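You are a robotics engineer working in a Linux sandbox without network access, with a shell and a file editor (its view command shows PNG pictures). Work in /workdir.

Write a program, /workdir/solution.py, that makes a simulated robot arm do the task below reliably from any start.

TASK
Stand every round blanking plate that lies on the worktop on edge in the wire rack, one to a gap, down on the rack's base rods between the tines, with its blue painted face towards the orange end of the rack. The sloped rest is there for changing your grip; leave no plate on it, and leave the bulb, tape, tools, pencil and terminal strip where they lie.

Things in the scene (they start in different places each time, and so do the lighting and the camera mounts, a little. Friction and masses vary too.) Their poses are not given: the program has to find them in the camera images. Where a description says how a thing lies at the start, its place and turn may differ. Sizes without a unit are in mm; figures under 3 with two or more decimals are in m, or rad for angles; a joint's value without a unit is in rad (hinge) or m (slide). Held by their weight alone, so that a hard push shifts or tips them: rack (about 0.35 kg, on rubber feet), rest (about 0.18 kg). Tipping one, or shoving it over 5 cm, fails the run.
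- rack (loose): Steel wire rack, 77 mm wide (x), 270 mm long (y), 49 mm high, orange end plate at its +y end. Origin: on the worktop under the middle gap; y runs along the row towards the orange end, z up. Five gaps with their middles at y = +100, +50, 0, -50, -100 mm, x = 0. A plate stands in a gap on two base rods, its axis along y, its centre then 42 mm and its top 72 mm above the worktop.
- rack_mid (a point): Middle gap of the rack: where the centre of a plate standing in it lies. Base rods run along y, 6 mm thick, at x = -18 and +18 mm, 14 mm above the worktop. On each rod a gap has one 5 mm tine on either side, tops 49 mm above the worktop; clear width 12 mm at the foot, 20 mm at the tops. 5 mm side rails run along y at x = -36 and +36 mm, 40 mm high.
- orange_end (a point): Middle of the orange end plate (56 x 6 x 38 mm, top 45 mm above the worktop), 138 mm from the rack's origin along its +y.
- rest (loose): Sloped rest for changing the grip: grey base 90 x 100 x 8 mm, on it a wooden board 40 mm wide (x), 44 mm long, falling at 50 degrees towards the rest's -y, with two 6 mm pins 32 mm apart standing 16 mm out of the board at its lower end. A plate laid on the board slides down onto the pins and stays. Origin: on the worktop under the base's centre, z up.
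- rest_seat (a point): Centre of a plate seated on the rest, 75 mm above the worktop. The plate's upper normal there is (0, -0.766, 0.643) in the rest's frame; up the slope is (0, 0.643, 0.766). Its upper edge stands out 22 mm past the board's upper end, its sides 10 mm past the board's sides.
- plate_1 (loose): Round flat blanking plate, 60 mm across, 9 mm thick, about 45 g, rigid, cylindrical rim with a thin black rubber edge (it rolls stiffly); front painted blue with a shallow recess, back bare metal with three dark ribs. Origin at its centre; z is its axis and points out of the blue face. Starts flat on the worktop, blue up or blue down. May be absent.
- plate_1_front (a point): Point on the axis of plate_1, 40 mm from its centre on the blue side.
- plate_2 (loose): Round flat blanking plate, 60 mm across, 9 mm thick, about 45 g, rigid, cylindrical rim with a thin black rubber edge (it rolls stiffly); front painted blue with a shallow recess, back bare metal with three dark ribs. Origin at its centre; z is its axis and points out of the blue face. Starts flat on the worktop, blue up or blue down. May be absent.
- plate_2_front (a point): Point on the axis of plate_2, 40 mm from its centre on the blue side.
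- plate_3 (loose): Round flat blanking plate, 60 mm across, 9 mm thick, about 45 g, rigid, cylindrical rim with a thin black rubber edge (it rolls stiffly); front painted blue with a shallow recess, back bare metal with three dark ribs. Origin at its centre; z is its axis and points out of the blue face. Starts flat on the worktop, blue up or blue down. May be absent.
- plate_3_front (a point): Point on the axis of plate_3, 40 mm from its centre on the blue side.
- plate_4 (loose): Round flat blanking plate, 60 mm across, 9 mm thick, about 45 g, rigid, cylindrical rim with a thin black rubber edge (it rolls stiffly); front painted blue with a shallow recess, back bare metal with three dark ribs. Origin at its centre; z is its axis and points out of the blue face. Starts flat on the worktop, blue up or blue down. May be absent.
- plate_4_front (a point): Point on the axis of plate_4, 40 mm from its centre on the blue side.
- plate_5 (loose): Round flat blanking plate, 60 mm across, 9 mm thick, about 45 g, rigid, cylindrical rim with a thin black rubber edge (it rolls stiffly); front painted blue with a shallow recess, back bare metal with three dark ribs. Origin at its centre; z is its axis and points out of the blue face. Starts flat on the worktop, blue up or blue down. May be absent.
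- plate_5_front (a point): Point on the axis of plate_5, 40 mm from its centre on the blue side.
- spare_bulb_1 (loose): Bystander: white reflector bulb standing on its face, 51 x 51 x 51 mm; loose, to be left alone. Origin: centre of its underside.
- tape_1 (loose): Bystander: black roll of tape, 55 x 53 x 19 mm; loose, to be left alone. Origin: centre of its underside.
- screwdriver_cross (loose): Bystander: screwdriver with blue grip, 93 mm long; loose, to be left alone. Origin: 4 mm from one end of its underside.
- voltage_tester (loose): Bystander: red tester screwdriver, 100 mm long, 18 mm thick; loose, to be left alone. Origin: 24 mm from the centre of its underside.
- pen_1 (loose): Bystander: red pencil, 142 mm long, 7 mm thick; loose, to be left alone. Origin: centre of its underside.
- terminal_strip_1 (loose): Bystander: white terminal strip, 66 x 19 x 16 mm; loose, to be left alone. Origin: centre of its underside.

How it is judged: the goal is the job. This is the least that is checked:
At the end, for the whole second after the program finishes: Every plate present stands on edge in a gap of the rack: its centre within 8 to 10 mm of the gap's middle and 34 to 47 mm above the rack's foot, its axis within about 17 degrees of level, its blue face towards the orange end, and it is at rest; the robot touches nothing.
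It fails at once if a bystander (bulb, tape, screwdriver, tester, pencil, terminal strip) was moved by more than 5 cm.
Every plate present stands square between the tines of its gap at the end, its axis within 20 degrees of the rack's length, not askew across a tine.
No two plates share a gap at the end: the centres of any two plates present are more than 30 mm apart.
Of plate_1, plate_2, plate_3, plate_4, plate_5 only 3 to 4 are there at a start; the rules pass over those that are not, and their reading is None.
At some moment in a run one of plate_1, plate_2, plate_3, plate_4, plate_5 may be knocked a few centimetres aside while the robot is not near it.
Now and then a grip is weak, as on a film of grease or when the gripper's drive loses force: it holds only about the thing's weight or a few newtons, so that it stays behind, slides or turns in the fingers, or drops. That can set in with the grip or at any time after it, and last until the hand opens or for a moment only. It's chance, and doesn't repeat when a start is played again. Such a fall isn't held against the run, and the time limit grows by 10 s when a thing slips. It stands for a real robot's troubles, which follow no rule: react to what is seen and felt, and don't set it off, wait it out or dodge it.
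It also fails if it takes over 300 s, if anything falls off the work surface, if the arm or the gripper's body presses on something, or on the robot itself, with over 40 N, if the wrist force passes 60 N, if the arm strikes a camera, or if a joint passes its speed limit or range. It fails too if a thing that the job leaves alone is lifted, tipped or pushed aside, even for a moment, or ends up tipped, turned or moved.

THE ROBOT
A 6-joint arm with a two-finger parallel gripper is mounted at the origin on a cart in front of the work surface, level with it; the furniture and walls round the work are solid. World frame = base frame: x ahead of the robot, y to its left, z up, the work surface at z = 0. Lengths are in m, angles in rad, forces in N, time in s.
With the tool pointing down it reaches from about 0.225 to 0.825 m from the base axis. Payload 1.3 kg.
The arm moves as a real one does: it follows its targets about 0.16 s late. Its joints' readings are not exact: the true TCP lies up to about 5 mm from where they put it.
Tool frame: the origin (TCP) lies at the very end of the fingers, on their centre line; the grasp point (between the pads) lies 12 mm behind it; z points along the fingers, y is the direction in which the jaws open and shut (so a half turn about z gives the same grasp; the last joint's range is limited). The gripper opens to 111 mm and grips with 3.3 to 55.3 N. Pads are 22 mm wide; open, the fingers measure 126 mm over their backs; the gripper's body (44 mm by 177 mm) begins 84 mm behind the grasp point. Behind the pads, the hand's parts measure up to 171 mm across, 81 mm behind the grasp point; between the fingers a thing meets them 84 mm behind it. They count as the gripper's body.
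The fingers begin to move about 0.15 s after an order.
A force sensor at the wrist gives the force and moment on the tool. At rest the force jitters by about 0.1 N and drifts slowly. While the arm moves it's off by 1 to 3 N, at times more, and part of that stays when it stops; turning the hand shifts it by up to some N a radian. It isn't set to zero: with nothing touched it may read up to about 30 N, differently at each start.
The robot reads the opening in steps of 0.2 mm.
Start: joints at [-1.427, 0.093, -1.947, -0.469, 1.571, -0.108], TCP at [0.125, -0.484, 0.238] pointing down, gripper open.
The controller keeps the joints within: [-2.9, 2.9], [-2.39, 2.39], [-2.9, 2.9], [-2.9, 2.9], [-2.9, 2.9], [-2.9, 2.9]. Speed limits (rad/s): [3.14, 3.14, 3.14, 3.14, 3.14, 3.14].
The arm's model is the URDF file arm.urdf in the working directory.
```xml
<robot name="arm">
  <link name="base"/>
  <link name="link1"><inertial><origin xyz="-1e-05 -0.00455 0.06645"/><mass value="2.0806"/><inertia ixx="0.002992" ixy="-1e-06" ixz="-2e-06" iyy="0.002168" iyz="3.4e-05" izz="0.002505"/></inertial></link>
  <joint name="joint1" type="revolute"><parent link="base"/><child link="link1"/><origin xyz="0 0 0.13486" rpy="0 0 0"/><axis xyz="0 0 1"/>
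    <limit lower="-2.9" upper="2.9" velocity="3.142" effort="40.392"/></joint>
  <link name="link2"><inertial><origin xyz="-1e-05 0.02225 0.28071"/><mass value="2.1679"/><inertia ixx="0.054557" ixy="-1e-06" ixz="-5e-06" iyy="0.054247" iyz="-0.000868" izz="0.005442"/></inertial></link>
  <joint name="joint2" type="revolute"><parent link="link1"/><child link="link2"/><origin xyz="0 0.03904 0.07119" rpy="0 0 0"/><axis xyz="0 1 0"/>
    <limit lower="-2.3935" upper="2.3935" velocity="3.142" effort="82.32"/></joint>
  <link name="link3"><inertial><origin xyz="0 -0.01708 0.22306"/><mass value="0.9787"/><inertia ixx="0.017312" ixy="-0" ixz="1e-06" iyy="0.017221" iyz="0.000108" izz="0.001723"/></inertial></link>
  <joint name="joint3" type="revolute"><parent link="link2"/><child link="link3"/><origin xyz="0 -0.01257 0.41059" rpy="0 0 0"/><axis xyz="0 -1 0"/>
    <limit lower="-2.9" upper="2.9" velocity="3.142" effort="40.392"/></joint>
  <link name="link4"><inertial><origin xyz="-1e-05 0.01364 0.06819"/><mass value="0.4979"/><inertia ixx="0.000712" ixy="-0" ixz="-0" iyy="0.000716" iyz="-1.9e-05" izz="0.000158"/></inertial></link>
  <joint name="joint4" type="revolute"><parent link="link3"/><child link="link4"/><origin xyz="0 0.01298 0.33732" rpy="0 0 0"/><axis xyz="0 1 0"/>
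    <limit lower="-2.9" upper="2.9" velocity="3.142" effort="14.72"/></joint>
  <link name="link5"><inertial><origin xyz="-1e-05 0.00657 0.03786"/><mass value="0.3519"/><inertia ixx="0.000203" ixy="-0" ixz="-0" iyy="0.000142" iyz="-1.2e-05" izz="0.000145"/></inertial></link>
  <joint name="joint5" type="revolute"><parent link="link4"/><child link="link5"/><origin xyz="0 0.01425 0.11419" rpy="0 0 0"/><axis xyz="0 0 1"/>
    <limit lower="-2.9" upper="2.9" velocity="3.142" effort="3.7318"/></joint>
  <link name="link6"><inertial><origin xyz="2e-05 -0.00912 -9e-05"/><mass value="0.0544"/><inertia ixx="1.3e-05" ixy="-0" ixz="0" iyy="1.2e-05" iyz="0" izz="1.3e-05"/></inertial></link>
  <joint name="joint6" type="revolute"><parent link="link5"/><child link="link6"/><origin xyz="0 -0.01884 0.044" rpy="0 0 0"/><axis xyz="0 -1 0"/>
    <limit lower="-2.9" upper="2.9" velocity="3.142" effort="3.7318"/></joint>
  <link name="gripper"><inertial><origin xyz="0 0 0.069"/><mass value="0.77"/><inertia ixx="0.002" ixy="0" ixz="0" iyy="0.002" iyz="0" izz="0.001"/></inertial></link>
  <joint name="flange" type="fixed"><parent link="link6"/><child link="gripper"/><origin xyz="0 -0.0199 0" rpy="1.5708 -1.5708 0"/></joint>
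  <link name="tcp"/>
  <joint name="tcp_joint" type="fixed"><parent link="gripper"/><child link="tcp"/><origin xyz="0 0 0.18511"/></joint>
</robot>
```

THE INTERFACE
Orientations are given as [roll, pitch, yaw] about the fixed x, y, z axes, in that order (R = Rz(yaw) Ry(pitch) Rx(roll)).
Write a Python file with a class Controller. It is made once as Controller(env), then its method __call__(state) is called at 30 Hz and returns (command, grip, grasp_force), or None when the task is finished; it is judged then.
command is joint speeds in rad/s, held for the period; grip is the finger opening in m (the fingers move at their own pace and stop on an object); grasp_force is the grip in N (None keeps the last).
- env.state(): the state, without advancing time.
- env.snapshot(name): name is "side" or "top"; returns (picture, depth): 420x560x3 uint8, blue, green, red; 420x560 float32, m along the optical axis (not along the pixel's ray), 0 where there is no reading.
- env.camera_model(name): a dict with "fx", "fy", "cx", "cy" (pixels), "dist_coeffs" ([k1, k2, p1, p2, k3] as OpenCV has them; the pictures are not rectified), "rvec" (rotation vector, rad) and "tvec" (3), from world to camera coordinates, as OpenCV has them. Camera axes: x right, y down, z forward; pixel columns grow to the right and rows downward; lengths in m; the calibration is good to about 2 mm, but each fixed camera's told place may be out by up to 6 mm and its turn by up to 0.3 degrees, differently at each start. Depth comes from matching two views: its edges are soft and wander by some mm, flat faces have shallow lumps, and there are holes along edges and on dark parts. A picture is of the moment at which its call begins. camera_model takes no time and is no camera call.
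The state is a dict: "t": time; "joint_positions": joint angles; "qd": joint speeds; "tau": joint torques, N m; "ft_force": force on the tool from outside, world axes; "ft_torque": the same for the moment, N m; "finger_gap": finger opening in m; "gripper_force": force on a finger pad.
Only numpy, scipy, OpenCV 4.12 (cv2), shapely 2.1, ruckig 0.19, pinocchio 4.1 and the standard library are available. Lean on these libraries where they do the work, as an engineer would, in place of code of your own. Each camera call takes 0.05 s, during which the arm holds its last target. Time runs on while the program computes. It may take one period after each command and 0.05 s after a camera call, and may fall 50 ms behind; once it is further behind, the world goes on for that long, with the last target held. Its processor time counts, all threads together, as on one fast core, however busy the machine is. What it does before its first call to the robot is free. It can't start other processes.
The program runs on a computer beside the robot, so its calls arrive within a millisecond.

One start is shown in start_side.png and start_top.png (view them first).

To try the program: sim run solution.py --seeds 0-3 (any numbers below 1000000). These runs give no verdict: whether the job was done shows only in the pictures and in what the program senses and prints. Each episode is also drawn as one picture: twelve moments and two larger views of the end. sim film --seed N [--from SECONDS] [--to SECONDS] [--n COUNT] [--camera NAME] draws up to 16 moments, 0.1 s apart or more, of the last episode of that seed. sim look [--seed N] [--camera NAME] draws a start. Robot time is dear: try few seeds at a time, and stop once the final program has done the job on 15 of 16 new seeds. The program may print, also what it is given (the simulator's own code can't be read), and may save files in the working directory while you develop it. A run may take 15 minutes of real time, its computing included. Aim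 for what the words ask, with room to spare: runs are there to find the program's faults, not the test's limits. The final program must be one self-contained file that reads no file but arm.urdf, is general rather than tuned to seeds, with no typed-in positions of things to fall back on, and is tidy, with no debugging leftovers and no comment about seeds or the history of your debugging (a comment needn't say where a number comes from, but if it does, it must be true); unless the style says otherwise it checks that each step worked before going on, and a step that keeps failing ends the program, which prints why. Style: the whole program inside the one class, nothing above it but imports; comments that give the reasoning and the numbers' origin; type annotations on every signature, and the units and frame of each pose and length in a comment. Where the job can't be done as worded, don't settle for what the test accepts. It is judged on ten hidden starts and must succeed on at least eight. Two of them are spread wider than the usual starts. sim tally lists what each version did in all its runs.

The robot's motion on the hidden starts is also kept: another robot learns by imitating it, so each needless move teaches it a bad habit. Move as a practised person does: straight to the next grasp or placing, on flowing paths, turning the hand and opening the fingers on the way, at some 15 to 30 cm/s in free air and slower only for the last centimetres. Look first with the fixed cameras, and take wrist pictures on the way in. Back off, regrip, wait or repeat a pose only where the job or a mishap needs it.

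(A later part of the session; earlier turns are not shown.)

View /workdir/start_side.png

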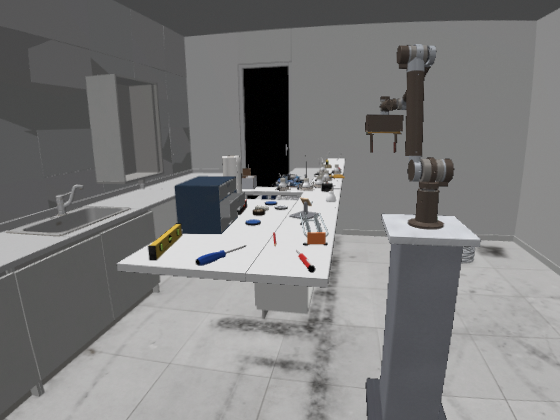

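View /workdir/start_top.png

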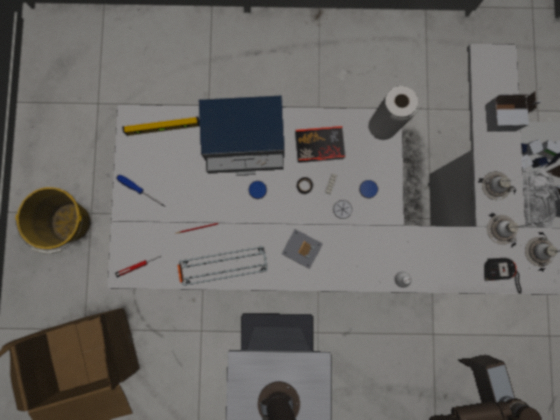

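```bash
cd /workdir; cat > solution.py <<'E'
import itertools
from dataclasses import dataclass
from typing import Any, Callable, Generator, Iterator, Optional

import cv2
import numpy as np
import pinocchio as pin
import ruckig
from scipy import ndimage, optimize


class Controller:
    DT = 1 / 30
    LAG = 0.16
    START = np.array([-1.427, 0.093, -1.947, -0.469, 1.571, -0.108])
    TWIST_LIMIT = 2.85
    FAST = 0.28
    RADIUS = 0.030
    THICK = 0.009
    GAPS = (-0.10, -0.05, 0.0, 0.05, 0.10)
    SEAT = np.array([0.0, -0.0025, 0.075])
    SEAT_NORMAL = np.array([0.0, -0.766, 0.643])
    SEAT_SLOPE = np.array([0.0, 0.643, 0.766])
    UP = np.array([0.0, 0.0, 1.0])
    PINCH = 0.015
    RIM_OPEN = 0.082
    PINCH_OPEN = 0.032
    FORCE = 30.0
    CELL = 0.002

    class Mishap(Exception):
        pass

    @dataclass
    class Picture:
        colour: np.ndarray
        grey: np.ndarray
        depth: np.ndarray
        joints: np.ndarray

    @dataclass(eq=False)
    class Plate:
        centre: np.ndarray
        normal: np.ndarray
        blue_up: bool

    def __init__(self, env: Any) -> None:
        self.model = pin.buildModelFromUrdf("arm.urdf")
        self.data = self.model.createData()
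        self.tcp = self.model.getFrameId("tcp")
        self.env = env
        cam = env.camera_model("top")
        self.K = np.array([[cam["fx"], 0, cam["cx"]], [0, cam["fy"], cam["cy"]], [0, 0, 1.0]])
        self.dist, self.rvec, self.tvec = (np.array(cam[k], float) for k in ("dist_coeffs", "rvec", "tvec"))
        turn = cv2.Rodrigues(self.rvec)[0]
        self.eye = -turn.T @ self.tvec
        pixels = np.dstack(np.meshgrid(np.arange(560.0), np.arange(420.0)))
        flat = cv2.undistortPoints(pixels.reshape(-1, 1, 2), self.K, self.dist).reshape(420, 560, 2)
        self.rays = np.dstack([flat, np.ones((420, 560))]) @ turn
        self.table_offset = np.zeros((420, 560))

        self.error = np.zeros(11)
        self.error_cov = np.diag(np.repeat([0.0035, 0.0025, 0.003], [3, 3, 5]) ** 2)

        self.state = env.state()
        read = np.array(self.state["joint_positions"])
        self.q = self.START.copy() if np.abs(read - self.START).max() < 0.02 else read
        position, rotation = self._fk(self.q)
        self.goal = np.r_[position, rotation[:, 2], self.q[5]]
        self.legs = []
        self.clock = 0.0
        self.opening = self.RIM_OPEN
        self.held = None
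        self.script = self._job()

    def __call__(self, state: dict) -> Optional[tuple]:
        self.state = state
        try:
            next(self.script)
        except StopIteration:
            return None
        self.clock += self.DT
        pose = self._pose_now()
        q = self._ik(pose[:3], pose[3:6] / np.linalg.norm(pose[3:6]), np.r_[self.q[:5], pose[6]])
        speed = (q - self.q) / self.DT
        speed /= max(1.0, np.abs(speed).max() / 2.6)
        self.q = self.q + speed * self.DT
        return speed, self.opening, self.FORCE

    # ---- kinematics
    def _fk(self, q):
        pin.framesForwardKinematics(self.model, self.data, q)
        frame = self.data.oMf[self.tcp]
        return frame.translation.copy(), frame.rotation.copy()

    def _jacobian(self, q):
        return pin.computeFrameJacobian(self.model, self.data, q, self.tcp, pin.LOCAL_WORLD_ALIGNED)[:, :5].copy()

    def _ik(self, position, axis, seed=None):
        q = np.r_[np.arctan2(position[1], position[0]), self.START[1:]] if seed is None else seed.copy()
        for _ in range(40):
            at, rotation = self._fk(q)
            miss = np.r_[position - at, axis - rotation[:, 2]]
            if miss @ miss < 1e-12:
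                break
            jac = self._jacobian(q)
            jac[3:] = -pin.skew(rotation[:, 2]) @ jac[3:]
            step = np.linalg.solve(jac.T @ jac + 1e-6 * np.eye(5), jac.T @ miss)
            q[:5] += step / max(1.0, np.abs(step).max() / 0.4)
        return q

    def _twist(self, position, axis, jaw):
        q = self._ik(position, axis)
        rotation = self._fk(np.r_[q[:5], 0.0])[1]
        return float(np.arctan2(-rotation[:, 0] @ jaw, rotation[:, 1] @ jaw))

    def _aim(self, position, axis, jaw):
        q = self._ik(position, axis)
        shift = self._onto_level(position) @ self._camera_shift(position) @ self.error[:6]
        shift -= self._jacobian(q)[:3] @ self.error[6:]
        return np.r_[position + shift, axis, self._twist(position, axis, jaw)]

    # ---- calibration
    def _camera_shift(self, point):
        return np.c_[np.eye(3), -pin.skew(point - self.eye)]

    def _onto_level(self, point):
        ray = point - self.eye
        return np.eye(3) - np.outer(ray / ray[2], self.UP)

    def _learn(self, rows, measured, sigma):
        surprise = measured - rows @ self.error
        weight = np.linalg.inv(rows @ self.error_cov @ rows.T + sigma ** 2 * np.eye(len(rows)))
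        if surprise @ weight @ surprise > 25:
            return False
        gain = self.error_cov @ rows.T @ weight
        self.error = self.error + gain @ surprise
        self.error_cov = self.error_cov - gain @ rows @ self.error_cov
        return True

    def _hand_pixels(self, q, half_x, half_y, behind):
        position, rotation = self._fk(q)
        corners = np.array(list(itertools.product((-half_x, half_x), (-half_y, half_y), behind))) * [1, 1, -1]
        return self._project(position + corners @ rotation.T)

    def _arm_pixels(self, q):
        position, rotation = self._fk(q)
        joints = self.data.oMi
        return self._project(np.array([position - 0.19 * rotation[:, 2], position - 0.26 * rotation[:, 2],
                                       joints[5].act(np.array([0, 0, 0.044])), joints[4].translation,
                                       joints[3].translation, joints[2].translation]))

    def _sight_hand(self, picture):
        q = picture.joints
        body = self._hand_pixels(q, 0.0211, 0.0884, (0.1026, 0.185))
        corner = np.floor(body.min(0)) - 8
        width, height = (np.ceil(body.max(0)) + 8 - corner).astype(int)

        def cover(pixels):
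            fine = np.zeros((height * 8, width * 8), np.uint8)
            cv2.fillConvexPoly(fine, cv2.convexHull(np.int32(((pixels - corner + 0.5) * 8 - 0.5) * 16)), 255, cv2.LINE_8, 4)
            return cv2.GaussianBlur(cv2.resize(fine, (width, height), interpolation=cv2.INTER_AREA) / 255, (0, 0), 0.85)

        whole, lid = cover(body), cover(self._hand_pixels(q, 0.0199, 0.0844, (0.185,)))
        hidden = np.uint8((cover(self._hand_pixels(q, 0.016, 0.07, (0.0, 0.1026))) > 0.02) & (whole < 0.98))
        cv2.polylines(hidden, [np.int32(np.round(self._arm_pixels(q) - corner))], False, 1, 28)
        edges = cv2.dilate(np.uint8((abs(whole - 0.5) < 0.45) | (abs(lid - 0.5) < 0.45)), np.ones((3, 3)))
        v, u = np.nonzero(edges > hidden)
        if len(u) < 200 or body.min() < 6 or (body.max(0) > (554, 414)).any():
            return
        shades = np.c_[whole[v, u] - lid[v, u], lid[v, u]]
        best = np.zeros(2)
        for step, count in ((1, 6), (1 / 4, 3), (1 / 16, 3)):
            shifts = best + step * np.array(list(itertools.product(range(-count, count + 1), repeat=2)))
            us, vs = np.float32(u + corner[0] + shifts[:, :1]), np.float32(v + corner[1] + shifts[:, 1:])
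            seen = cv2.remap(picture.grey, us, vs, cv2.INTER_CUBIC)
            seen = seen - (1 - whole[v, u]) * cv2.remap(self.first.grey, us, vs, cv2.INTER_CUBIC)
            cost = np.log1p(((seen - seen @ np.linalg.pinv(shades).T @ shades.T) / 10) ** 2).mean(1)
            best = shifts[cost.argmin()]
        position, rotation = self._fk(q)
        lever = -0.165 * rotation[:, 2]
        point = position + lever
        near = self._project(point + 0.001 * np.array([[0, 0, 0], [1, 0, 0], [0, 1, 0]]))
        moved = np.linalg.solve((near[1:] - near[0]).T / 0.001, best)
        jac = self._jacobian(q)
        rows = self._onto_level(point) @ np.c_[-self._camera_shift(point), jac[:3] - pin.skew(lever) @ jac[3:]]
        self.dbg('hand', (moved * 1000).round(1), 'surprise', ((moved - rows[:2] @ self.error) * 1000).round(1), round(cost.min(), 2))
        if cost.min() < 1.0:
            self._learn(rows[:2], moved, 0.0008)

    def dbg(self, *a):
        pass

    # ---- vision
    def _project(self, points):
        pixels = cv2.projectPoints(np.reshape(points, (-1, 3)), self.rvec, self.tvec, self.K, self.dist)[0]
        return pixels.reshape(*points.shape[:-1], 2)

    def _sample(self, image, points):
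        pixels = self._project(points)
        return ndimage.map_coordinates(image, [pixels[..., 1], pixels[..., 0]], order=1, mode="nearest")

    def _look(self, frames=1):
        joints = np.array(self.env.state()["joint_positions"])
        colours, depths = map(np.float32, zip(*(self.env.snapshot("top") for _ in range(frames))))
        colour = colours.mean(0)
        depth = depths.sum(0) / np.maximum((depths > 0).sum(0), 1)
        return self.Picture(colour, cv2.transform(colour, np.full((1, 3), 1 / 3)), depth, joints)

    def _heights(self, picture):
        return np.where(picture.depth > 0, self.eye[2] + self.rays[..., 2] * picture.depth - self.table_offset, np.nan)

    @staticmethod
    def _turned(pose, local):
        c, s = np.cos(pose[2]), np.sin(pose[2])
        return local @ np.array([[c, s, 0], [-s, c, 0], [0, 0, 1]])

    def _placed(self, pose, local):
        return self._turned(pose, local) + [pose[0], pose[1], 0]

    def _rack_score(self, picture):
        dark = cv2.morphologyEx(picture.grey, cv2.MORPH_BLACKHAT, np.ones((7, 7)))
        orange = np.clip(picture.colour[..., 2] - picture.colour[..., 0], 0, None)
        wires = [(side * x, y, z) for side in (-1, 1) for x, z in ((0.036, 0.040), (0.018, 0.014))
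                 for y in np.linspace(-0.11, 0.11, 23)]
        tines = [(x, gap + side * y, z) for x in (-0.018, 0.018) for gap in self.GAPS for side in (-1, 1)
                 for y, z in ((0.0095, 0.024), (0.0115, 0.040))]
        wire = np.array(wires + tines)
        end = np.array([(x, 0.138, 0.040) for x in np.linspace(-0.026, 0.026, 12)])
        return lambda pose: (np.minimum(self._sample(dark, self._placed(pose, wire)), 90).mean()
                             + 0.15 * self._sample(orange, self._placed(pose, end)).mean())

    def _rest_score(self, picture):
        along = np.linspace(-0.9, 0.9, 16)
        border = np.array([[(side * (0.045 + d), t * 0.050, 0.006) for side in (-1, 1) for t in along]
                           + [(t * 0.045, side * (0.050 + d), 0.006) for side in (-1, 1) for t in along]
                           for d in (-0.002, 0.002)])
        return lambda pose: np.sqrt(abs(np.diff(self._sample(picture.grey, self._placed(pose, border)), axis=0))).mean()

    @staticmethod
    def _best_pose(score, guesses):
        start = max(guesses, key=score)
        simplex = np.vstack([start, start + np.diag([0.002, 0.002, 0.02])])
        found = optimize.minimize(lambda pose: -score(pose), start, method="Nelder-Mead",
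                                  options=dict(initial_simplex=simplex, xatol=2e-4, fatol=1.0, maxfev=120))
        return found.x, -found.fun

    def _fit_rim(self, picture, centre, normal, reach=0.008):
        first = np.cross(normal, [1.0, 0, 0] if abs(normal[0]) < 0.9 else [0, 1.0, 0])
        first /= np.linalg.norm(first)
        plane = np.array([first, np.cross(normal, first)])
        angles = np.linspace(0, 2 * np.pi, 36, endpoint=False)
        spokes = np.c_[np.cos(angles), np.sin(angles)]
        radii = self.RADIUS + np.arange(-reach - 0.0015, reach + 0.0016, 0.0005)
        profile = self._sample(picture.grey, centre + radii[:, None, None] * (spokes @ plane))
        rise = profile[6:] - profile[:-6]
        edge = radii[3:-3][rise.argmax(0)]
        design = np.c_[spokes, np.ones(36)]
        weight = np.float64(rise.max(0) > 5) + 1e-6
        for _ in range(6):
            fit = np.linalg.lstsq(design * weight[:, None], edge * weight, rcond=None)[0]
            miss = edge - design @ fit
            weight = (rise.max(0) > 5) / np.sqrt(1 + (miss / 0.0008) ** 2) + 1e-6
        return centre + fit[:2] @ plane, fit[2], np.mean((abs(miss) < 0.0016) & (rise.max(0) > 5))

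    def _face_points(self, centre, normal, radii):
        first = np.cross(normal, [1.0, 0, 0] if abs(normal[0]) < 0.9 else [0, 1.0, 0])
        first /= np.linalg.norm(first)
        angles = np.linspace(0, 2 * np.pi, 36, endpoint=False)[:, None]
        return centre + np.multiply.outer(radii, np.cos(angles) * first + np.sin(angles) * np.cross(normal, first))

    def _flat_plates(self, picture, near=None):
        x0, x1, y0, y1 = (0.15, 0.87, -0.7, 0.7) if near is None else np.repeat(near[:2], 2) + [-0.12, 0.12, -0.12, 0.12]
        centres = np.dstack(np.meshgrid(np.arange(x0, x1, 0.003), np.arange(y0, y1, 0.003), indexing="ij"))
        centres = np.dstack([centres, np.full(centres.shape[:2], self.THICK / 2)])
        r = 0.003 * np.hypot(*np.mgrid[-14:15, -14:15])
        outside, rim = np.exp(-((r - 0.035) / 0.002) ** 2), np.exp(-((r - 0.029) / 0.002) ** 2)
        response = cv2.filter2D(np.log(self._sample(picture.grey, centres) + 20), -1, outside / outside.sum() - rim / rim.sum())
        heights = self._heights(picture)
        plates = []
        for centre in centres[(response > 0.06) & (response == ndimage.maximum_filter(response, 9))]:
            u, v = np.int32(np.round(np.clip(self._project(self._face_points(centre, self.UP, [0.006, 0.012, 0.018, 0.022])), 0, (559, 419)))).T
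            height = np.median(np.nan_to_num(heights[v, u]))
            if not 0.002 < height < 0.016:
                continue
            centre, _, _ = self._fit_rim(picture, centre, self.UP)
            centre, radius, share = self._fit_rim(picture, centre, self.UP, 0.005)
            blue, _, red = np.median(picture.colour[v, u], (0, 1))
            inner, outer = np.median(self._sample(picture.grey, self._face_points(centre, self.UP, [0.021, 0.037])), 1)
            is_blue = blue > 1.5 * red
            self.dbg('cand', centre.round(4), round(radius, 4), round(share, 2), round(height, 4), round(blue / red, 2), round(inner / outer, 2))
            if share > 0.6 and 0.0288 < radius < 0.033 and (is_blue or inner > 0.55 * outer):
                plates.append(self.Plate(centre, self.UP, bool(is_blue)))
        return plates

    def _survey(self):
        self.first = picture = self._look(4)
        points = self.eye + self.rays * picture.depth[..., None]
        x, y, z = np.moveaxis(points, 2, 0)
        within = (picture.depth > 0) & (x > 0.2) & (np.hypot(x, y) < 0.85)
        terms = np.dstack([self.rays[..., :2] / self.rays[..., 2:], np.ones(z.shape)])
        for band in (0.02, 0.007, 0.005):
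            level = within & (abs(z - self.table_offset) < band)
            self.table_offset = terms @ np.linalg.lstsq(terms[level], z[level], rcond=None)[0]
        heights = self._heights(picture)
        hue, saturation, _ = cv2.split(cv2.cvtColor(picture.colour / 255, cv2.COLOR_BGR2HSV))
        warm = within & (hue > 10) & (hue < 48) & (saturation > 0.33) & (heights > 0.012) & (heights < 0.095)
        labels, count = ndimage.label(warm)
        blobs = [points[labels == k] - np.outer(self.table_offset[labels == k], self.UP)
                 for k in np.nonzero(np.bincount(labels.ravel()) > 20)[0][1:]]
        rests, racks = [], []
        rest_score, rack_score = self._rest_score(picture), self._rack_score(picture)
        for blob in blobs:
            middle = np.median(blob, 0)
            if middle[2] > 0.046 and 40 < len(blob) < 250:
                slope = np.linalg.lstsq(np.c_[blob[:, :2] - middle[:2], np.ones(len(blob))], blob[:, 2], rcond=None)[0]
                yaw = np.arctan2(-slope[0], slope[1])
                self.dbg('slope', yaw, middle)
                rests.append(self._best_pose(rest_score, [
                    np.r_[self._placed(np.r_[middle[:2], yaw + turn], np.array([dx, dy, 0]))[:2], yaw + turn]
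                    for turn in np.arange(-0.6, 0.61, 0.06) for dx in (-0.003, 0, 0.003) for dy in (0.001, 0.004, 0.007, 0.01)]))
            if middle[2] < 0.052 and len(blob) < 200:
                racks.append(self._best_pose(rack_score, [
                    np.r_[middle[0] + 0.136 * np.sin(yaw), middle[1] - 0.136 * np.cos(yaw), yaw]
                    for yaw in np.arange(-np.pi, np.pi, 0.025)]))
        self.dbg(rests, racks)
        if not rests or not racks:
            raise self.Mishap("the rack or the rest is not to be seen")
        self.rest, self.rest_match = max(rests, key=lambda found: found[1])
        self.rack, self.rack_match = max(racks, key=lambda found: found[1])
        self.plates = self._flat_plates(picture)

        smooth = cv2.medianBlur(np.float32(np.nan_to_num(heights)), 3)
        table = np.median(picture.grey[level])
        solid = within & (smooth > -0.01) & ((smooth > 0.009) | (saturation > 0.3) | (picture.grey < 0.55 * table))
        things = np.c_[points[solid][:, :2], np.maximum(smooth[solid], 0.008)]
        for plate in self.plates:
            things = things[np.hypot(*(things - plate.centre)[:, :2].T) > self.RADIUS + 0.008]
        self.things = things

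    # ---- motion
    def _go(self, pose, speed=FAST, bow=None):
        move = pose - self.goal
        length = max(np.linalg.norm(move[:3]), 0.22 * np.linalg.norm(move[3:6]), 0.14 * abs(move[6]), 1e-5)
        limits = ruckig.InputParameter(1)
        limits.current_position, limits.target_position = [0.0], [1.0]
        limits.max_velocity, limits.max_acceleration, limits.max_jerk = [speed / length], [0.8 / length], [6 / length]
        timing = ruckig.Trajectory(1)
        ruckig.Ruckig(1).calculate(limits, timing)
        self.legs.append((self.clock, timing, move, np.zeros(7) if bow is None else np.r_[bow, np.zeros(4)]))
        self.goal = pose.copy()

    def _pose_now(self):
        self.legs = [leg for leg in self.legs if self.clock < leg[0] + leg[1].duration]
        pose = self.goal.copy()
        for begun, timing, move, bow in self.legs:
            done = timing.at_time(self.clock - begun)[0][0]
            pose += (done - 1) * move + 4 * done * (1 - done) * bow
        return pose

    def _time_left(self):
        return max((begun + timing.duration - self.clock for begun, timing, _, _ in self.legs), default=0.0)

    def _tick(self):
        yield
        if self.held is not None and abs(self.state["finger_gap"] - self.held) > 0.003:
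            self.held = None
            raise self.Mishap("the plate slipped out of the fingers")

    def _until(self, left):
        while self._time_left() > left:
            yield from self._tick()

    def _pause(self, seconds):
        for _ in range(round(seconds / self.DT)):
            yield from self._tick()

    def _feel(self, pose, speed, threshold=3.5):
        way = (pose - self.goal)[:3]
        way /= np.linalg.norm(way)
        self._go(pose, speed)
        pushes = []
        settle = 0.0
        while settle < self.LAG + 0.05:
            pushes.append(-self.state["ft_force"] @ way)
            if pushes[-1] - np.median(pushes[-15:]) > threshold:
                self.goal = self._pose_now()
                self.goal[:3] = self._fk(self.state["joint_positions"])[0] - 0.001 * way
                self.legs = []
                return True
            settle += self.DT * (not self.legs)
            yield from self._tick()
        return False

    def _close(self, width, picture_use):
        self.opening = 0.0
        yield from self._pause(0.25)
        picture_use(self._look())
        gaps = []
        while len(gaps) < 3 or (abs(gaps[-1] - gaps[-3]) > 0.0005 and len(gaps) < 60):
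            gaps.append(self.state["finger_gap"])
            yield
        self.dbg('closed', gaps[-1], self.state['gripper_force'])
        if abs(gaps[-1] - width) > 0.002:
            raise self.Mishap(f"the fingers closed to {gaps[-1] * 1000:.1f} mm, not to {width * 1000:.0f} mm")
        self.held = gaps[-1]

    def _release(self, opening):
        clear = self.state["finger_gap"] + 0.007
        self.held, self.opening = None, opening
        yield from self._pause(0.1)
        picture = self._look()
        self._sight_hand(picture)
        for _ in range(30):
            if self.state["finger_gap"] > clear:
                break
            yield
        return picture

    # ---- planning
    def _rim_jaw(self, plate, next_jaw):
        others = [self._face_points(p.centre, p.normal, [self.RADIUS])[0] + 0.005 * self.UP for p in self.plates if p is not plate]
        things = np.vstack([self.things, *others]) - plate.centre * [1, 1, 0]
        things = things[np.hypot(things[:, 0], things[:, 1]) < 0.15]
        lay = self._twist(self._placed(self.rest, self.SEAT), -self._turned(self.rest, self.SEAT_NORMAL), next_jaw)
        lays = [t for t in (lay - np.pi, lay, lay + np.pi) if abs(t) < self.TWIST_LIMIT]
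        q = self._ik(plate.centre, -plate.normal)
        options = []
        for twist in np.arange(-2.7, 2.71, 0.1):
            rotation = self._fk(np.r_[q[:5], twist])[1]
            across, along = abs(things @ rotation[:, 0]), abs(things @ rotation[:, 1])
            finger = np.hypot(np.maximum(across - 0.011, 0), np.maximum(along - self.RIM_OPEN / 2 - 0.008, 0))
            body = np.hypot(np.maximum(across - 0.022, 0), np.maximum(along - 0.089, 0))[things[:, 2] > 0.085]
            room = min(finger.min(initial=1), body.min(initial=1))
            turning = 0.5 * abs(twist - self.goal[6]) + min(abs(twist - t) for t in lays)
            options.append((turning + 400 * max(0.018 - room, 0), twist, room, rotation[:, 1]))
        _, twist, room, jaw = min(options, key=lambda option: option[0])
        self.dbg('rim twist', twist, room)
        return jaw

    def _plan_pinch(self, plate, twist_now):
        slope = self.UP - plate.normal[2] * plate.normal
        slope /= np.linalg.norm(slope)
        blue = plate.normal if plate.blue_up else -plate.normal
        orange = self._turned(self.rack, np.array([0, 1.0, 0]))
        free = [gap for gap in self.GAPS if gap not in self.filled]
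        wanted = free[min(len(self.plates), len(free) - 1)]
        ends = {gap: self._twist(self._placed(self.rack, np.array([0, gap, 0.06])), -self.UP, orange) for gap in free}
        options = []
        for skew in (0.0, -0.15, 0.15, -0.3, 0.3, -0.45, 0.45):
            out = np.cos(skew) * slope + np.sin(skew) * np.cross(plate.normal, slope)
            start = self._twist(plate.centre + self.PINCH * out, -out, blue)
            for sign, gap in itertools.product((1, -1), free):
                a, b = ((t if sign > 0 else t - np.copysign(np.pi, t)) for t in (start, ends[gap]))
                if max(abs(a), abs(b)) < self.TWIST_LIMIT - 0.03:
                    cost = abs(a - twist_now) + abs(b - a) + 0.5 * abs(b) + 8 * abs(skew) + 10 * abs(gap - wanted)
                    options.append((cost, out, sign, gap, skew, a, b))
        if not options:
            raise self.Mishap("no grip lets the last joint turn the blue face to the orange end")
        best = min(options, key=lambda option: option[0])
        self.dbg('pinch plan', best[2:])
        return best[:4]

    # ---- steps
    def _pick(self, plate):
        across = self._turned(self.rest, np.array([1.0, 0, 0]))
        jaw = self._rim_jaw(plate, across)
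        self.opening = self.RIM_OPEN

        def above(height):
            return self._aim(plate.centre * [1, 1, 0] + height * self.UP, -self.UP, jaw)

        self._go(above(0.10))
        target = self._project(plate.centre)
        while self._time_left() > 0.5:
            body = self._hand_pixels(self.state["joint_positions"], 0.022, 0.089, (0.09, 0.26))
            if cv2.pointPolygonTest(cv2.convexHull(np.float32(body)), tuple(target), True) > -24:
                break
            yield
        picture = self._look()
        self._sight_hand(picture)
        found = self._flat_plates(picture, plate.centre)
        self.dbg('relook', [(p.centre - plate.centre).round(4) for p in found])
        yield from self._until(0.45)
        self._go(above(0.018))
        yield from self._until(0.1)
        touched = yield from self._feel(above(-0.007), 0.022)
        q = self.state["joint_positions"]
        height = self._fk(q)[0][2]
        row = np.r_[np.zeros(6), self._jacobian(q)[2]]
        self.dbg('touch', touched, height, height + row @ self.error)
        if not touched or not self._learn(row[None], np.array([-height]), 0.0005):
            raise self.Mishap("the fingers did not come down on the worktop")

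        def use(picture):
            self._sight_hand(picture)
            pose, match = self._best_pose(self._rack_score(picture), [self.rack])
            self.dbg('rack', (pose - self.rack).round(4), match / self.rack_match)
            if match > 0.8 * self.rack_match:
                self.rack = pose

        yield from self._close(2 * self.RADIUS, use)
        self.plates.remove(plate)
        behind = self.THICK / 2 - (self._fk(self.state["joint_positions"])[0][2] - height)
        self.dbg('behind', behind)
        self._go(above(0.10))
        return behind

    def _lay(self, plate, behind):
        seat = self._placed(self.rest, self.SEAT)
        normal, slope = self._turned(self.rest, self.SEAT_NORMAL), self._turned(self.rest, self.SEAT_SLOPE)
        seated = self.Plate(seat, normal, plate.blue_up)
        across = np.cross(slope, normal)
        options = []
        for jaw in (across, -across):
            twist = self._twist(seat, -normal, jaw)
            if abs(twist) < self.TWIST_LIMIT:
                options.append((abs(twist - self.goal[6]) + self._plan_pinch(seated, twist)[0], jaw))
        jaw = min(options, key=lambda option: option[0])[1]

        def over(lift, up_slope):
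            return self._aim(seat + (lift - behind) * normal + up_slope * slope, -normal, jaw)

        yield from self._until(0.45)
        self._go(over(0.04, 0.015))
        yield from self._until(0.3)
        self._go(over(0.014, 0.006), 0.12)
        yield from self._until(0.1)
        self._sight_hand(self._look())
        touched = yield from self._feel(over(0.0025, 0.004), 0.03, 2.5)
        self.dbg('lay touched', touched)
        yield from self._release(0.074)
        self._go(over(0.035, 0.004))
        yield from self._until(0.1)
        picture = self._look()
        return seated

    def _pinch(self, plate):
        _, out, sign, gap = self._plan_pinch(plate, self.goal[6])
        jaw = sign * (plate.normal if plate.blue_up else -plate.normal)

        def at(distance, lift=0.001):
            return self._aim(plate.centre + distance * out + lift * plate.normal, -out, jaw)

        self.opening = self.PINCH_OPEN
        self._go(at(0.05), bow=0.015 * (plate.normal + out))
        yield from self._until(0.2)
        self._go(at(0.032), 0.1)
        yield from self._until(0.1)
        self._sight_hand(self._look())
        touched = yield from self._feel(at(self.PINCH), 0.04)
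        if touched:
            raise self.Mishap("the fingers met something on their way round the plate's edge")
        yield from self._close(self.THICK, self._sight_hand)
        self._go(at(self.PINCH + 0.045, 0.012))
        yield from self._until(0.3)
        return sign, gap

    def _stand(self, sign, gap):
        jaw = sign * self._turned(self.rack, np.array([0, 1.0, 0]))

        def over(height):
            return self._aim(self._placed(self.rack, np.array([0, gap, height + self.PINCH])), -self.UP, jaw)

        self._go(over(0.12), bow=0.012 * self.UP)
        yield from self._until(0.3)
        self._go(over(0.085), 0.15)
        yield from self._until(0.1)
        self._sight_hand(self._look())
        touched = yield from self._feel(over(0.042), 0.035)
        self.dbg('stand', touched, self.goal[:3] - over(0.042)[:3])
        picture = yield from self._release(0.026)
        self.filled.append(gap)
        pose, match = self._best_pose(self._rest_score(picture), [self.rest])
        self.dbg('rest', (pose - self.rest).round(4), match / self.rest_match)
        if match > 0.8 * self.rest_match:
            self.rest = pose
        self._go(over(0.10))
        yield from self._until(0.3)

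    def _job(self):
        self._survey()
        self.filled = []
        try:
            while self.plates:
                plate = min(self.plates, key=lambda p: np.linalg.norm(p.centre - self.goal[:3]))
                behind = yield from self._pick(plate)
                seated = yield from self._lay(plate, behind)
                sign, gap = yield from self._pinch(seated)
                yield from self._stand(sign, gap)
        except self.Mishap as mishap:
            print(mishap)
            self.held = None
            yield from self._until(0)
        self._go(self._aim(self._placed(self.rest, np.array([0, -0.15, 0.15])), -self.UP, np.array([1.0, 0, 0])))
        yield from self._until(0)
        yield from self._pause(0.3)
        self._look(4)
E
cat > off.py <<'E'
import sys,time;from lib import *
from solution import Controller
np.set_printoptions(precision=4,suppress=True,linewidth=200)
class Env:
    def __init__(s,d):s.d=d;s.k=-1
    def state(s):return s.d['state']
    def camera_model(s,n):return s.d[n+'_cam']
    def snapshot(s,n):s.k+=1;return s.d[n][s.k%4]
if __name__=='__main__':
  Controller.dbg=lambda s,*a:print('  ',*a)
  for i in range(8):
    print(i);c=Controller(Env(load(i)));t=time.time();c._survey();print(time.time()-t,[p.blue_up for p in c.plates],len(c.things))
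    t=time.time();c._flat_plates(c._look(),c.plates[0].centre);print(time.time()-t)
E
python3 off.py
```

```text
0
   slope 0.329571665345407 [0.481  0.1217 0.056 ]
   [(array([0.4785, 0.1261, 0.3895]), np.float64(6.1509108543396))] [(array([ 0.479 ,  0.3399, -0.2453]), np.float64(58.00316619873047))]
   cand [0.3546 0.4886 0.0045] 0.0656 0.14 0.0021 0.95 1.0
   cand [0.4601 0.1391 0.0045] 0.0345 0.42 0.0082 1.04 0.95
   cand [0.4566 0.4321 0.0045] 0.0313 0.25 0.0056 0.95 1.01
   cand [0.4716 0.1012 0.0045] 0.0326 0.25 0.0155 1.03 0.83
   cand [0.4837 0.1475 0.0045] 0.0341 0.47 0.0116 1.02 0.98
   cand [0.5091 0.4566 0.0045] 0.0318 0.22 0.0034 0.95 0.9
   cand [ 0.5186 -0.0306  0.0045] 0.0325 0.89 0.0081 0.98 1.01
   cand [ 0.5641 -0.6695  0.0045] 0.0271 0.28 0.0047 0.88 0.64
   cand [ 0.5903 -0.6965  0.0045] 0.0298 0.22 0.0047 0.9 0.92
   cand [ 0.6205 -0.006   0.0045] 0.0297 1.0 0.0085 6.14 0.4
   cand [ 0.6309 -0.3104  0.0045] 0.0302 0.92 0.0069 6.1 0.38
   cand [0.6692 0.4948 0.0045] 0.0346 0.28 0.0033 0.96 1.01
   cand [ 0.6884 -0.104   0.0045] 0.0267 0.97 0.0084 0.92 0.33
   cand [0.7183 0.4567 0.0045] 0.0301 0.0 0.0037 0.96 1.0
   cand [0.7131 0.4881 0.0045] 0.035 0.28 0.0069 0.96 1.01
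   cand [ 0.7093 -0.659   0.0045] 0.0257 0.44 0.0054 0.89 0.64
   cand [ 0.7815 -0.0808  0.0045] 0.0337 0.47 0.0086 0.64 0.78
   cand [ 0.7872 -0.1706  0.0045] 0.0324 0.33 0.0072 0.07 0.44
   cand [ 0.79   -0.1309  0.0045] 0.0345 0.44 0.0024 0.12 0.49
   cand [ 0.8085 -0.1688  0.0045] 0.0338 0.39 0.0076 0.16 0.77
   cand [ 0.8252 -0.0734  0.0045] 0.0334 0.39 0.0063 0.22 0.36
   cand [ 0.8308 -0.1261  0.0045] 0.0323 0.47 0.0076 0.4 0.38
   cand [ 0.8364 -0.1677  0.0045] 0.0316 0.36 0.0107 1.02 0.4
   cand [0.841  0.48   0.0045] 0.0263 0.36 0.0053 0.62 0.62
   cand [0.841  0.4856 0.0045] 0.0263 0.19 0.0083 0.49 0.64
   cand [ 0.8304 -0.7008  0.0045] 0.0441 0.14 0.0031 0.96 1.0
   cand [0.8587 0.3498 0.0045] 0.0288 0.22 0.0078 0.66 0.63
   cand [ 0.848  -0.2019  0.0045] 0.0276 0.11 0.0048 0.9 0.94
   cand [ 0.8531 -0.1359  0.0045] 0.0251 0.61 0.0046 0.63 0.54
   cand [ 0.8542 -0.0646  0.0045] 0.0244 0.22 0.0029 0.95 0.53
0.35208964347839355 [False, True, True] 9999
   cand [0.5043 0.0864 0.0045] 0.0318 0.11 0.0073 0.98 0.74
   cand [0.4731 0.1002 0.0045] 0.0312 0.36 0.0095 1.04 0.83
   cand [ 0.5188 -0.0305  0.0045] 0.0327 0.83 0.0092 0.97 1.01
   cand [ 0.6203 -0.006   0.0045] 0.0296 1.0 0.0072 6.1 0.4
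0.014743566513061523
1
   slope 0.2499110338908048 [0.5309 0.0991 0.0594]
   [(array([0.5288, 0.1032, 0.1374]), np.float64(4.5346550941467285))] [(array([ 0.8909, -0.1181,  1.6767]), np.float64(25.982498168945312)), (array([0.4097, 0.225 , 0.0438]), np.float64(57.00146484375))]
   cand [0.4033 0.1271 0.0045] 0.0321 0.36 0.0037 0.98 1.01
   cand [0.4111 0.344  0.0045] 0.0311 0.31 0.0042 0.97 0.95
   cand [0.4221 0.1277 0.0045] 0.0323 0.39 0.0053 0.98 0.97
   cand [0.4311 0.2932 0.0045] 0.0263 0.33 0.0102 0.98 0.89
   cand [0.4476 0.331  0.0045] 0.0302 0.28 0.003 0.98 0.98
   cand [0.512  0.1186 0.0045] 0.0345 0.44 0.0076 1.03 0.98
   cand [ 0.5302 -0.3059  0.0045] 0.0319 0.94 0.0086 1.02 0.87
   cand [0.5408 0.1243 0.0045] 0.0348 0.47 0.0131 1.03 0.97
   cand [ 0.5621 -0.1022  0.0045] 0.0294 0.97 0.0088 6.39 0.4
   cand [ 0.6254 -0.1786  0.0045] 0.0297 0.94 0.0094 6.37 0.39
   cand [0.6571 0.0691 0.0045] 0.0296 0.97 0.008 6.39 0.4
   cand [0.6558 0.4767 0.0045] 0.0322 0.06 0.0074 1.0 1.0
   cand [0.7099 0.4647 0.0045] 0.03 0.0 0.0024 0.98 1.0
   cand [ 0.7076 -0.1292  0.0045] 0.0271 0.97 0.0089 0.92 0.33
   cand [ 0.7551 -0.1253  0.0045] 0.0326 0.28 0.0118 0.28 0.72
   cand [ 0.779  -0.0849  0.0045] 0.034 0.53 0.011 0.75 0.75
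   cand [ 0.7847 -0.119   0.0045] 0.0341 0.47 0.0075 0.33 0.51
   cand [ 0.7863 -0.1769  0.0045] 0.0311 0.31 0.0064 0.07 0.41
   cand [ 0.7873 -0.136   0.0045] 0.0347 0.47 0.0066 0.17 0.52
   cand [ 0.8234 -0.0761  0.0045] 0.0321 0.25 0.0094 0.22 0.31
   cand [ 0.8299 -0.1312  0.0045] 0.0328 0.33 0.0076 0.48 0.37
   cand [ 0.8325 -0.1706  0.0045] 0.0325 0.33 0.0083 1.06 0.41
   cand [0.8344 0.4278 0.0045] 0.0319 0.25 0.0076 0.64 0.65
   cand [ 0.8439 -0.7031  0.0045] 0.035 0.14 0.0025 0.97 1.0
   cand [0.8299 0.2772 0.0045] 0.0308 0.0 0.0021 0.97 3.67
   cand [ 0.8539 -0.1412  0.0045] 0.0254 0.39 0.0064 0.87 0.48
0.3100275993347168 [False, True, True, True] 9782
   cand [ 0.4025 -0.4184  0.0045] 0.0263 1.0 0.0058 0.98 0.62
   cand [ 0.5303 -0.3059  0.0045] 0.032 0.97 0.0095 1.02 0.88
   cand [ 0.6257 -0.1789  0.0045] 0.0297 0.94 0.0072 2.58 0.39
0.013556957244873047
2
   slope 1.0839399972245645 [0.4265 0.0531 0.0591]
   [(array([0.4257, 0.0583, 1.6735]), np.float64(3.618628978729248))] [(array([ 0.7693,  0.0302, -2.7055]), np.float64(22.675569534301758)), (array([ 0.6088, -0.0931, -1.589 ]), np.float64(27.468448638916016)), (array([0.5846, 0.198 , 0.2231]), np.float64(56.72780990600586)), (array([ 0.5454, -0.6842,  1.763 ]), np.float64(15.834732055664062))]
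   cand [0.4132 0.073  0.0045] 0.0349 0.36 0.011 0.99 0.97
   cand [ 0.4265 -0.6519  0.0045] 0.0251 0.53 0.0118 0.92 0.29
   cand [ 0.4338 -0.0664  0.0045] 0.0297 0.97 0.0093 6.38 0.39
   cand [0.4354 0.076  0.0045] 0.0342 0.39 0.0099 0.98 0.96
   cand [ 0.4995 -0.3559  0.0045] 0.0301 0.94 0.0069 6.43 0.39
   cand [ 0.5339 -0.2486  0.0045] 0.0295 0.97 0.0092 6.37 0.39
   cand [ 0.5577 -0.6572  0.0045] 0.0292 0.36 0.0113 0.81 0.64
   cand [0.5518 0.3121 0.0045] 0.0309 0.39 0.0077 0.94 0.92
   cand [0.5668 0.3138 0.0045] 0.0315 0.31 0.0063 0.94 0.97
   cand [0.5881 0.347  0.0045] 0.0294 0.19 0.0041 0.92 0.99
   cand [0.5997 0.1003 0.0045] 0.032 0.22 0.0041 0.96 0.98
   cand [0.646  0.1087 0.0045] 0.0262 0.36 0.0048 0.95 0.86
   cand [ 0.6759 -0.2125  0.0045] 0.0315 0.97 0.0091 1.05 0.8
   cand [0.6714 0.4853 0.0045] 0.0297 0.0 0.0022 0.94 1.0
   cand [0.6861 0.1219 0.0045] 0.0337 0.25 0.0057 0.95 1.08
   cand [ 0.693  -0.0946  0.0045] 0.0266 0.94 0.0068 0.89 0.3
   cand [0.725  0.4423 0.0045] 0.035 0.08 0.0051 0.94 1.0
   cand [0.7277 0.4703 0.0045] 0.0322 0.06 0.0065 0.96 1.0
   cand [ 0.7739 -0.0721  0.0045] 0.0345 0.5 0.0086 0.68 0.72
   cand [ 0.7799 -0.1605  0.0045] 0.0334 0.44 0.0073 0.06 0.44
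   cand [ 0.782  -0.1228  0.0045] 0.0349 0.53 0.0063 0.15 0.46
   cand [ 0.7987 -0.1588  0.0045] 0.0332 0.36 0.0092 0.16 0.74
   cand [ 0.8171 -0.0649  0.0045] 0.0317 0.28 0.0056 0.2 0.33
   cand [ 0.8231 -0.1186  0.0045] 0.032 0.42 0.0092 0.44 0.38
   cand [ 0.827  -0.1573  0.0045] 0.0331 0.39 0.0094 0.97 0.44
   cand [0.8359 0.4598 0.0045] 0.0269 0.28 0.0159 0.31 0.64
   cand [0.8397 0.4416 0.0045] 0.027 0.36 0.0112 0.3 0.65
   cand [ 0.8635 -0.6762  0.0045] 0.0254 0.44 0.0104 0.94 0.55
   cand [ 0.8674 -0.1515  0.0045] 0.034 0.17 0.0086 0.49 1.0
0.4160621166229248 [True, True, True, False] 10371
   cand [ 0.4337 -0.0664  0.0045] 0.0297 1.0 0.009 6.37 0.39
0.014986515045166016
3
   slope 1.3636894881418757 [ 0.5909 -0.0599  0.058 ]
   [(array([ 0.5919, -0.055 ,  1.3475]), np.float64(3.9388372898101807))] [(array([ 0.8956, -0.1111,  1.6769]), np.float64(25.752702713012695)), (array([ 0.743 ,  0.0581, -3.0741]), np.float64(25.45540428161621)), (array([ 0.541 ,  0.229 , -0.2051]), np.float64(51.54643249511719))]
   cand [ 0.4252 -0.1017  0.0045] 0.0296 1.0 0.0068 6.0 0.31
   cand [0.4666 0.5025 0.0045] 0.0314 0.03 0.0044 0.94 1.01
   cand [0.5129 0.1323 0.0045] 0.0324 0.22 0.0043 0.95 1.0
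   cand [0.5319 0.1321 0.0045] 0.0333 0.56 0.0048 0.95 1.01
   cand [ 0.5682 -0.6662  0.0045] 0.0282 0.36 0.0036 0.88 0.67
   cand [0.5669 0.1253 0.0045] 0.0326 0.28 0.0044 0.95 0.97
   cand [ 0.5725 -0.0738  0.0045] 0.0327 0.33 0.0119 0.97 0.85
   cand [0.5726 0.3438 0.0045] 0.0313 0.33 0.0035 0.95 0.91
   cand [ 0.5833 -0.231   0.0045] 0.0264 0.89 0.0092 0.89 0.34
   cand [ 0.5837 -0.0349  0.0045] 0.0345 0.44 0.0075 0.97 0.97
   cand [ 0.6024 -0.703   0.0045] 0.0312 0.06 0.0042 0.89 1.04
   cand [0.6058 0.3199 0.0045] 0.0318 0.28 0.0073 0.95 0.97
   cand [ 0.6092 -0.042   0.0045] 0.0348 0.5 0.0076 0.96 0.98
   cand [ 0.6714 -0.2202  0.0045] 0.0297 0.94 0.0095 6.17 0.31
   cand [0.6746 0.4837 0.0045] 0.0309 0.0 0.0049 1.0 1.0
   cand [ 0.6928 -0.1173  0.0045] 0.0317 0.92 0.0079 1.02 0.83
   cand [0.7157 0.4352 0.0045] 0.035 0.17 0.0024 0.95 1.0
   cand [0.723  0.4676 0.0045] 0.035 0.28 0.0068 0.96 1.0
   cand [ 0.7839 -0.0791  0.0045] 0.0346 0.67 0.0082 0.68 0.84
   cand [ 0.7905 -0.1679  0.0045] 0.0319 0.42 0.0062 0.06 0.39
   cand [ 0.792  -0.1287  0.0045] 0.0347 0.56 0.0045 0.1 0.47
   cand [ 0.8107 -0.1671  0.0045] 0.0339 0.44 0.0069 0.13 0.72
   cand [ 0.828  -0.0706  0.0045] 0.0316 0.25 0.007 0.21 0.34
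   cand [ 0.8346 -0.1246  0.0045] 0.0324 0.31 0.0046 0.44 0.36
   cand [ 0.8381 -0.1657  0.0045] 0.0321 0.25 0.0069 1.01 0.42
   cand [ 0.8496 -0.1911  0.0045] 0.0218 0.22 0.004 0.94 0.56
   cand [ 0.8569 -0.1677  0.0045] 0.0275 0.36 0.0098 0.52 0.37
   cand [ 0.8556 -0.1348  0.0045] 0.0251 0.61 0.01 0.41 0.52
   cand [ 0.8587 -0.0632  0.0045] 0.025 0.33 0.0034 0.91 0.63
0.41358113288879395 [True, True, False] 9522
   cand [ 0.4251 -0.1018  0.0045] 0.0294 0.97 0.0069 6.06 0.31
0.010077238082885742
4
   slope 0.6967465700741302 [0.5554 0.0729 0.0584]
   [(array([0.5515, 0.0776, 0.3313]), np.float64(3.534217596054077))] [(array([ 0.4672,  0.3362, -0.0599]), np.float64(40.107093811035156))]
   cand [ 0.4503 -0.0769  0.0045] 0.0293 0.94 0.0089 2.34 0.42
   cand [0.4751 0.4569 0.0045] 0.034 0.44 0.0045 0.98 0.87
   cand [ 0.5409 -0.2128  0.0045] 0.032 0.94 0.0056 1.03 0.9
   cand [ 0.5656 -0.6697  0.0045] 0.0271 0.28 0.0044 0.91 0.72
   cand [ 0.5923 -0.6989  0.0045] 0.0283 0.17 0.0108 0.93 0.94
   cand [0.5949 0.4476 0.0045] 0.0307 0.0 0.0036 0.99 1.0
   cand [0.6041 0.4755 0.0045] 0.0309 0.0 0.0048 0.99 1.0
   cand [ 0.6386 -0.0353  0.0045] 0.0322 0.94 0.0075 1.03 0.89
   cand [0.6559 0.4541 0.0045] 0.035 0.19 0.0062 0.99 1.0
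   cand [ 0.664  -0.2749  0.0045] 0.03 0.94 0.0091 2.44 0.42
   cand [ 0.6852 -0.1517  0.0045] 0.0275 0.97 0.0085 0.92 0.4
   cand [ 0.7788 -0.081   0.0045] 0.0339 0.5 0.012 0.71 0.8
   cand [ 0.7856 -0.1704  0.0045] 0.0326 0.31 0.0067 0.39 0.64
   cand [ 0.7867 -0.1247  0.0045] 0.0332 0.33 0.0066 0.59 0.56
   cand [ 0.8214 -0.0728  0.0045] 0.0335 0.36 0.0099 0.39 0.54
   cand [ 0.8299 -0.1251  0.0045] 0.0318 0.19 0.0084 0.61 0.58
   cand [ 0.8337 -0.1656  0.0045] 0.032 0.33 0.0084 1.02 0.6
   cand [0.8315 0.448  0.0045] 0.0331 0.17 0.0122 0.44 0.64
   cand [0.8392 0.4332 0.0045] 0.0269 0.33 0.0105 0.58 0.63
   cand [ 0.8374 -0.1652  0.0045] 0.031 0.44 0.0094 0.68 0.5
   cand [ 0.85   -0.1356  0.0045] 0.0251 0.47 0.0058 0.84 0.63
0.25800490379333496 [True, False, False, True] 9595
   cand [ 0.4503 -0.0771  0.0045] 0.0294 0.92 0.009 2.31 0.42
0.009782791137695312
5
   slope 2.853177381869262 [0.5201 0.0002 0.0594]
   [(array([0.5195, 0.0061, 3.0724]), np.float64(3.8784496784210205))] [(array([ 0.7018, -0.1175, -1.4177]), np.float64(25.867897033691406)), (array([ 0.7314,  0.0603, -3.0794]), np.float64(21.7062931060791)), (array([ 0.4725,  0.3071, -0.2118]), np.float64(47.909645080566406))]
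   cand [ 0.3907 -0.2556  0.0045] 0.0324 0.94 0.0067 0.99 0.97
   cand [0.3794 0.4426 0.0045] 0.0291 0.0 0.0037 0.97 1.01
   cand [0.4731 0.519  0.0045] 0.0749 0.11 0.0024 0.96 1.0
   cand [0.4428 0.2137 0.0045] 0.0313 0.33 0.0029 0.97 0.99
   cand [ 0.4466 -0.1431  0.0045] 0.0295 0.97 0.0073 6.8 0.39
   cand [0.4603 0.2109 0.0045] 0.0321 0.33 0.0023 0.97 0.99
   cand [0.5042 0.4235 0.0045] 0.0307 0.28 0.0029 0.96 0.9
   cand [ 0.555  -0.6603  0.0045] 0.0284 0.33 0.0058 0.88 0.65
   cand [ 0.5711 -0.307   0.0045] 0.0328 0.89 0.0073 1.0 0.97
   cand [ 0.5783 -0.1056  0.0045] 0.0296 0.97 0.0071 6.81 0.39
   cand [ 0.6572 -0.6721  0.0045] 0.0328 0.44 0.0128 0.84 0.74
   cand [0.686  0.1183 0.0045] 0.0339 0.17 0.0144 0.97 1.0
   cand [ 0.6985 -0.158   0.0045] 0.0269 0.97 0.0058 0.89 0.32
   cand [0.6894 0.4667 0.0045] 0.035 0.11 0.0038 0.97 1.01
   cand [ 0.702  -0.6492  0.0045] 0.0279 0.31 0.0026 0.92 0.81
   cand [0.7438 0.449  0.0045] 0.0316 0.0 0.0021 0.98 1.0
   cand [ 0.7715 -0.0755  0.0045] 0.0342 0.5 0.0097 0.72 0.69
   cand [ 0.7793 -0.1666  0.0045] 0.0317 0.28 0.0078 0.05 0.36
   cand [ 0.7805 -0.1258  0.0045] 0.0344 0.56 0.0062 0.1 0.4
   cand [ 0.7989 -0.1642  0.0045] 0.0341 0.33 0.0091 0.13 0.74
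   cand [ 0.8152 -0.0675  0.0045] 0.0325 0.36 0.0089 0.19 0.33
   cand [ 0.8212 -0.1216  0.0045] 0.0322 0.33 0.008 0.46 0.36
   cand [ 0.8262 -0.163   0.0045] 0.0326 0.31 0.0096 1.03 0.4
   cand [0.8306 0.4332 0.0045] 0.0325 0.25 0.0113 0.59 0.7
   cand [ 0.845  -0.0644  0.0045] 0.0266 0.31 0.011 0.17 0.5
   cand [ 0.8456 -0.0608  0.0045] 0.0254 0.28 0.0063 0.7 0.61
   cand [ 0.8426 -0.0426  0.0045] 0.0252 0.28 0.0024 0.96 1.0
0.418764591217041 [False, True, False, True] 10117
   cand [ 0.3906 -0.2556  0.0045] 0.0323 0.92 0.0071 0.99 0.97
   cand [ 0.4465 -0.1429  0.0045] 0.0296 0.94 0.007 6.93 0.38
0.013297319412231445
6
   slope 0.7404964315226323 [0.5674 0.1066 0.0576]
   [(array([0.5625, 0.1108, 0.4606]), np.float64(4.056927680969238))] [(array([ 0.5126,  0.3092, -0.1344]), np.float64(51.51013946533203))]
   cand [ 0.4993 -0.3581  0.0045] 0.0319 0.94 0.0088 1.02 0.87
   cand [0.5214 0.4296 0.0045] 0.031 0.31 0.0087 0.94 0.99
   cand [ 0.5624 -0.6738  0.0045] 0.0287 0.33 0.0041 0.89 0.69
   cand [0.5727 0.4486 0.0045] 0.0317 0.25 0.0054 0.91 1.0
   cand [ 0.5956 -0.7001  0.0045] 0.0319 0.19 0.003 0.9 1.02
   cand [ 0.6013 -0.2007  0.0045] 0.0297 1.0 0.0088 6.37 0.38
   cand [ 0.6492 -0.3117  0.0045] 0.0301 0.97 0.0082 6.44 0.38
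   cand [0.6524 0.4543 0.0045] 0.0303 0.0 0.0035 0.95 1.0
   cand [0.6739 0.4802 0.0045] 0.0329 0.06 0.0029 0.97 1.0
   cand [0.6898 0.1144 0.0045] 0.0333 0.25 0.0153 0.95 1.0
   cand [ 0.6988 -0.1791  0.0045] 0.027 1.0 0.0055 0.91 0.31
   cand [ 0.7646 -0.1182  0.0045] 0.0255 0.39 0.0067 0.2 0.52
   cand [ 0.7761 -0.0795  0.0045] 0.0333 0.5 0.0109 0.73 0.66
   cand [ 0.7856 -0.1708  0.0045] 0.031 0.36 0.0068 0.05 0.36
   cand [ 0.7864 -0.1297  0.0045] 0.0347 0.61 0.0048 0.11 0.42
   cand [ 0.8048 -0.1688  0.0045] 0.0338 0.36 0.0075 0.13 0.75
   cand [ 0.8203 -0.0724  0.0045] 0.0328 0.36 0.0077 0.2 0.37
   cand [ 0.8286 -0.1257  0.0045] 0.0326 0.33 0.0045 0.48 0.32
   cand [ 0.8318 -0.1675  0.0045] 0.0323 0.33 0.0077 1.02 0.39
   cand [0.8386 0.4306 0.0045] 0.0281 0.25 0.0128 0.33 0.63
   cand [ 0.8452 -0.1923  0.0045] 0.0213 0.17 0.0022 0.95 0.62
   cand [0.8171 0.278  0.0045] 0.0293 0.0 0.0028 0.93 1.26
   cand [ 0.8481 -0.1911  0.0045] 0.0252 0.31 0.0063 0.79 0.75
   cand [ 0.8532 -0.1345  0.0045] 0.0259 0.56 0.0035 0.89 0.41
0.35831212997436523 [False, True, True] 10140
   cand [ 0.4993 -0.358   0.0045] 0.0319 0.94 0.0084 1.02 0.87
0.013036489486694336
7
   slope 0.21034191936029337 [0.5494 0.1068 0.0598]
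   [(array([0.5486, 0.1127, 0.0707]), np.float64(3.1726300716400146))] [(array([ 0.4671,  0.3322, -0.1106]), np.float64(48.325828552246094))]
   cand [0.3567 0.4409 0.0045] 0.0301 0.0 0.0026 0.99 1.06
   cand [ 0.4194 -0.1163  0.0045] 0.0318 1.0 0.0068 1.08 0.86
   cand [0.4478 0.2377 0.0045] 0.0327 0.42 0.0032 1.0 0.99
   cand [0.4668 0.2366 0.0045] 0.0323 0.47 0.0028 0.99 1.02
   cand [ 0.4848 -0.2911  0.0045] 0.0297 0.94 0.0085 7.4 0.38
   cand [0.485  0.451  0.0045] 0.0313 0.36 0.007 0.98 0.93
   cand [ 0.5188 -0.6657  0.0045] 0.0289 0.08 0.0037 0.91 0.87
   cand [0.5234 0.4317 0.0045] 0.0311 0.31 0.0042 0.99 1.0
   cand [ 0.5376 -0.6717  0.0045] 0.0254 0.56 0.0036 0.88 0.81
   cand [ 0.5591 -0.6703  0.0045] 0.0278 0.36 0.003 0.91 0.68
   cand [ 0.5861 -0.6953  0.0045] 0.0285 0.22 0.0085 0.92 0.92
   cand [ 0.6133 -0.135   0.0045] 0.0297 0.94 0.0093 7.41 0.38
   cand [ 0.6986 -0.1264  0.0045] 0.0268 1.0 0.0086 0.92 0.33
   cand [0.6807 0.0158 0.0045] 0.0289 0.0 0.0022 0.99 1.0
   cand [ 0.7794 -0.0804  0.0045] 0.0343 0.56 0.0106 0.71 0.75
   cand [ 0.7845 -0.1695  0.0045] 0.0327 0.39 0.0072 0.06 0.37
   cand [ 0.7847 -0.1259  0.0045] 0.033 0.31 0.0048 0.1 0.34
   cand [ 0.8036 -0.1693  0.0045] 0.0334 0.36 0.0074 0.13 0.63
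   cand [ 0.8212 -0.0728  0.0045] 0.0334 0.53 0.0081 0.2 0.34
   cand [ 0.8268 -0.1247  0.0045] 0.032 0.33 0.0049 0.31 0.4
   cand [ 0.8304 -0.1665  0.0045] 0.033 0.31 0.0073 1.08 0.37
   cand [0.8387 0.4783 0.0045] 0.0264 0.28 0.0104 0.52 0.63
   cand [0.8686 0.3246 0.0045] 0.0251 0.42 0.0032 0.66 0.64
   cand [ 0.8405 -0.1658  0.0045] 0.0304 0.42 0.0084 0.62 0.27
   cand [ 0.8491 -0.1358  0.0045] 0.0252 0.61 0.0064 0.79 0.47
0.33225393295288086 [False, True, True] 9584
   cand [ 0.4196 -0.1162  0.0045] 0.0317 0.97 0.0056 1.08 0.87
0.011752843856811523
```

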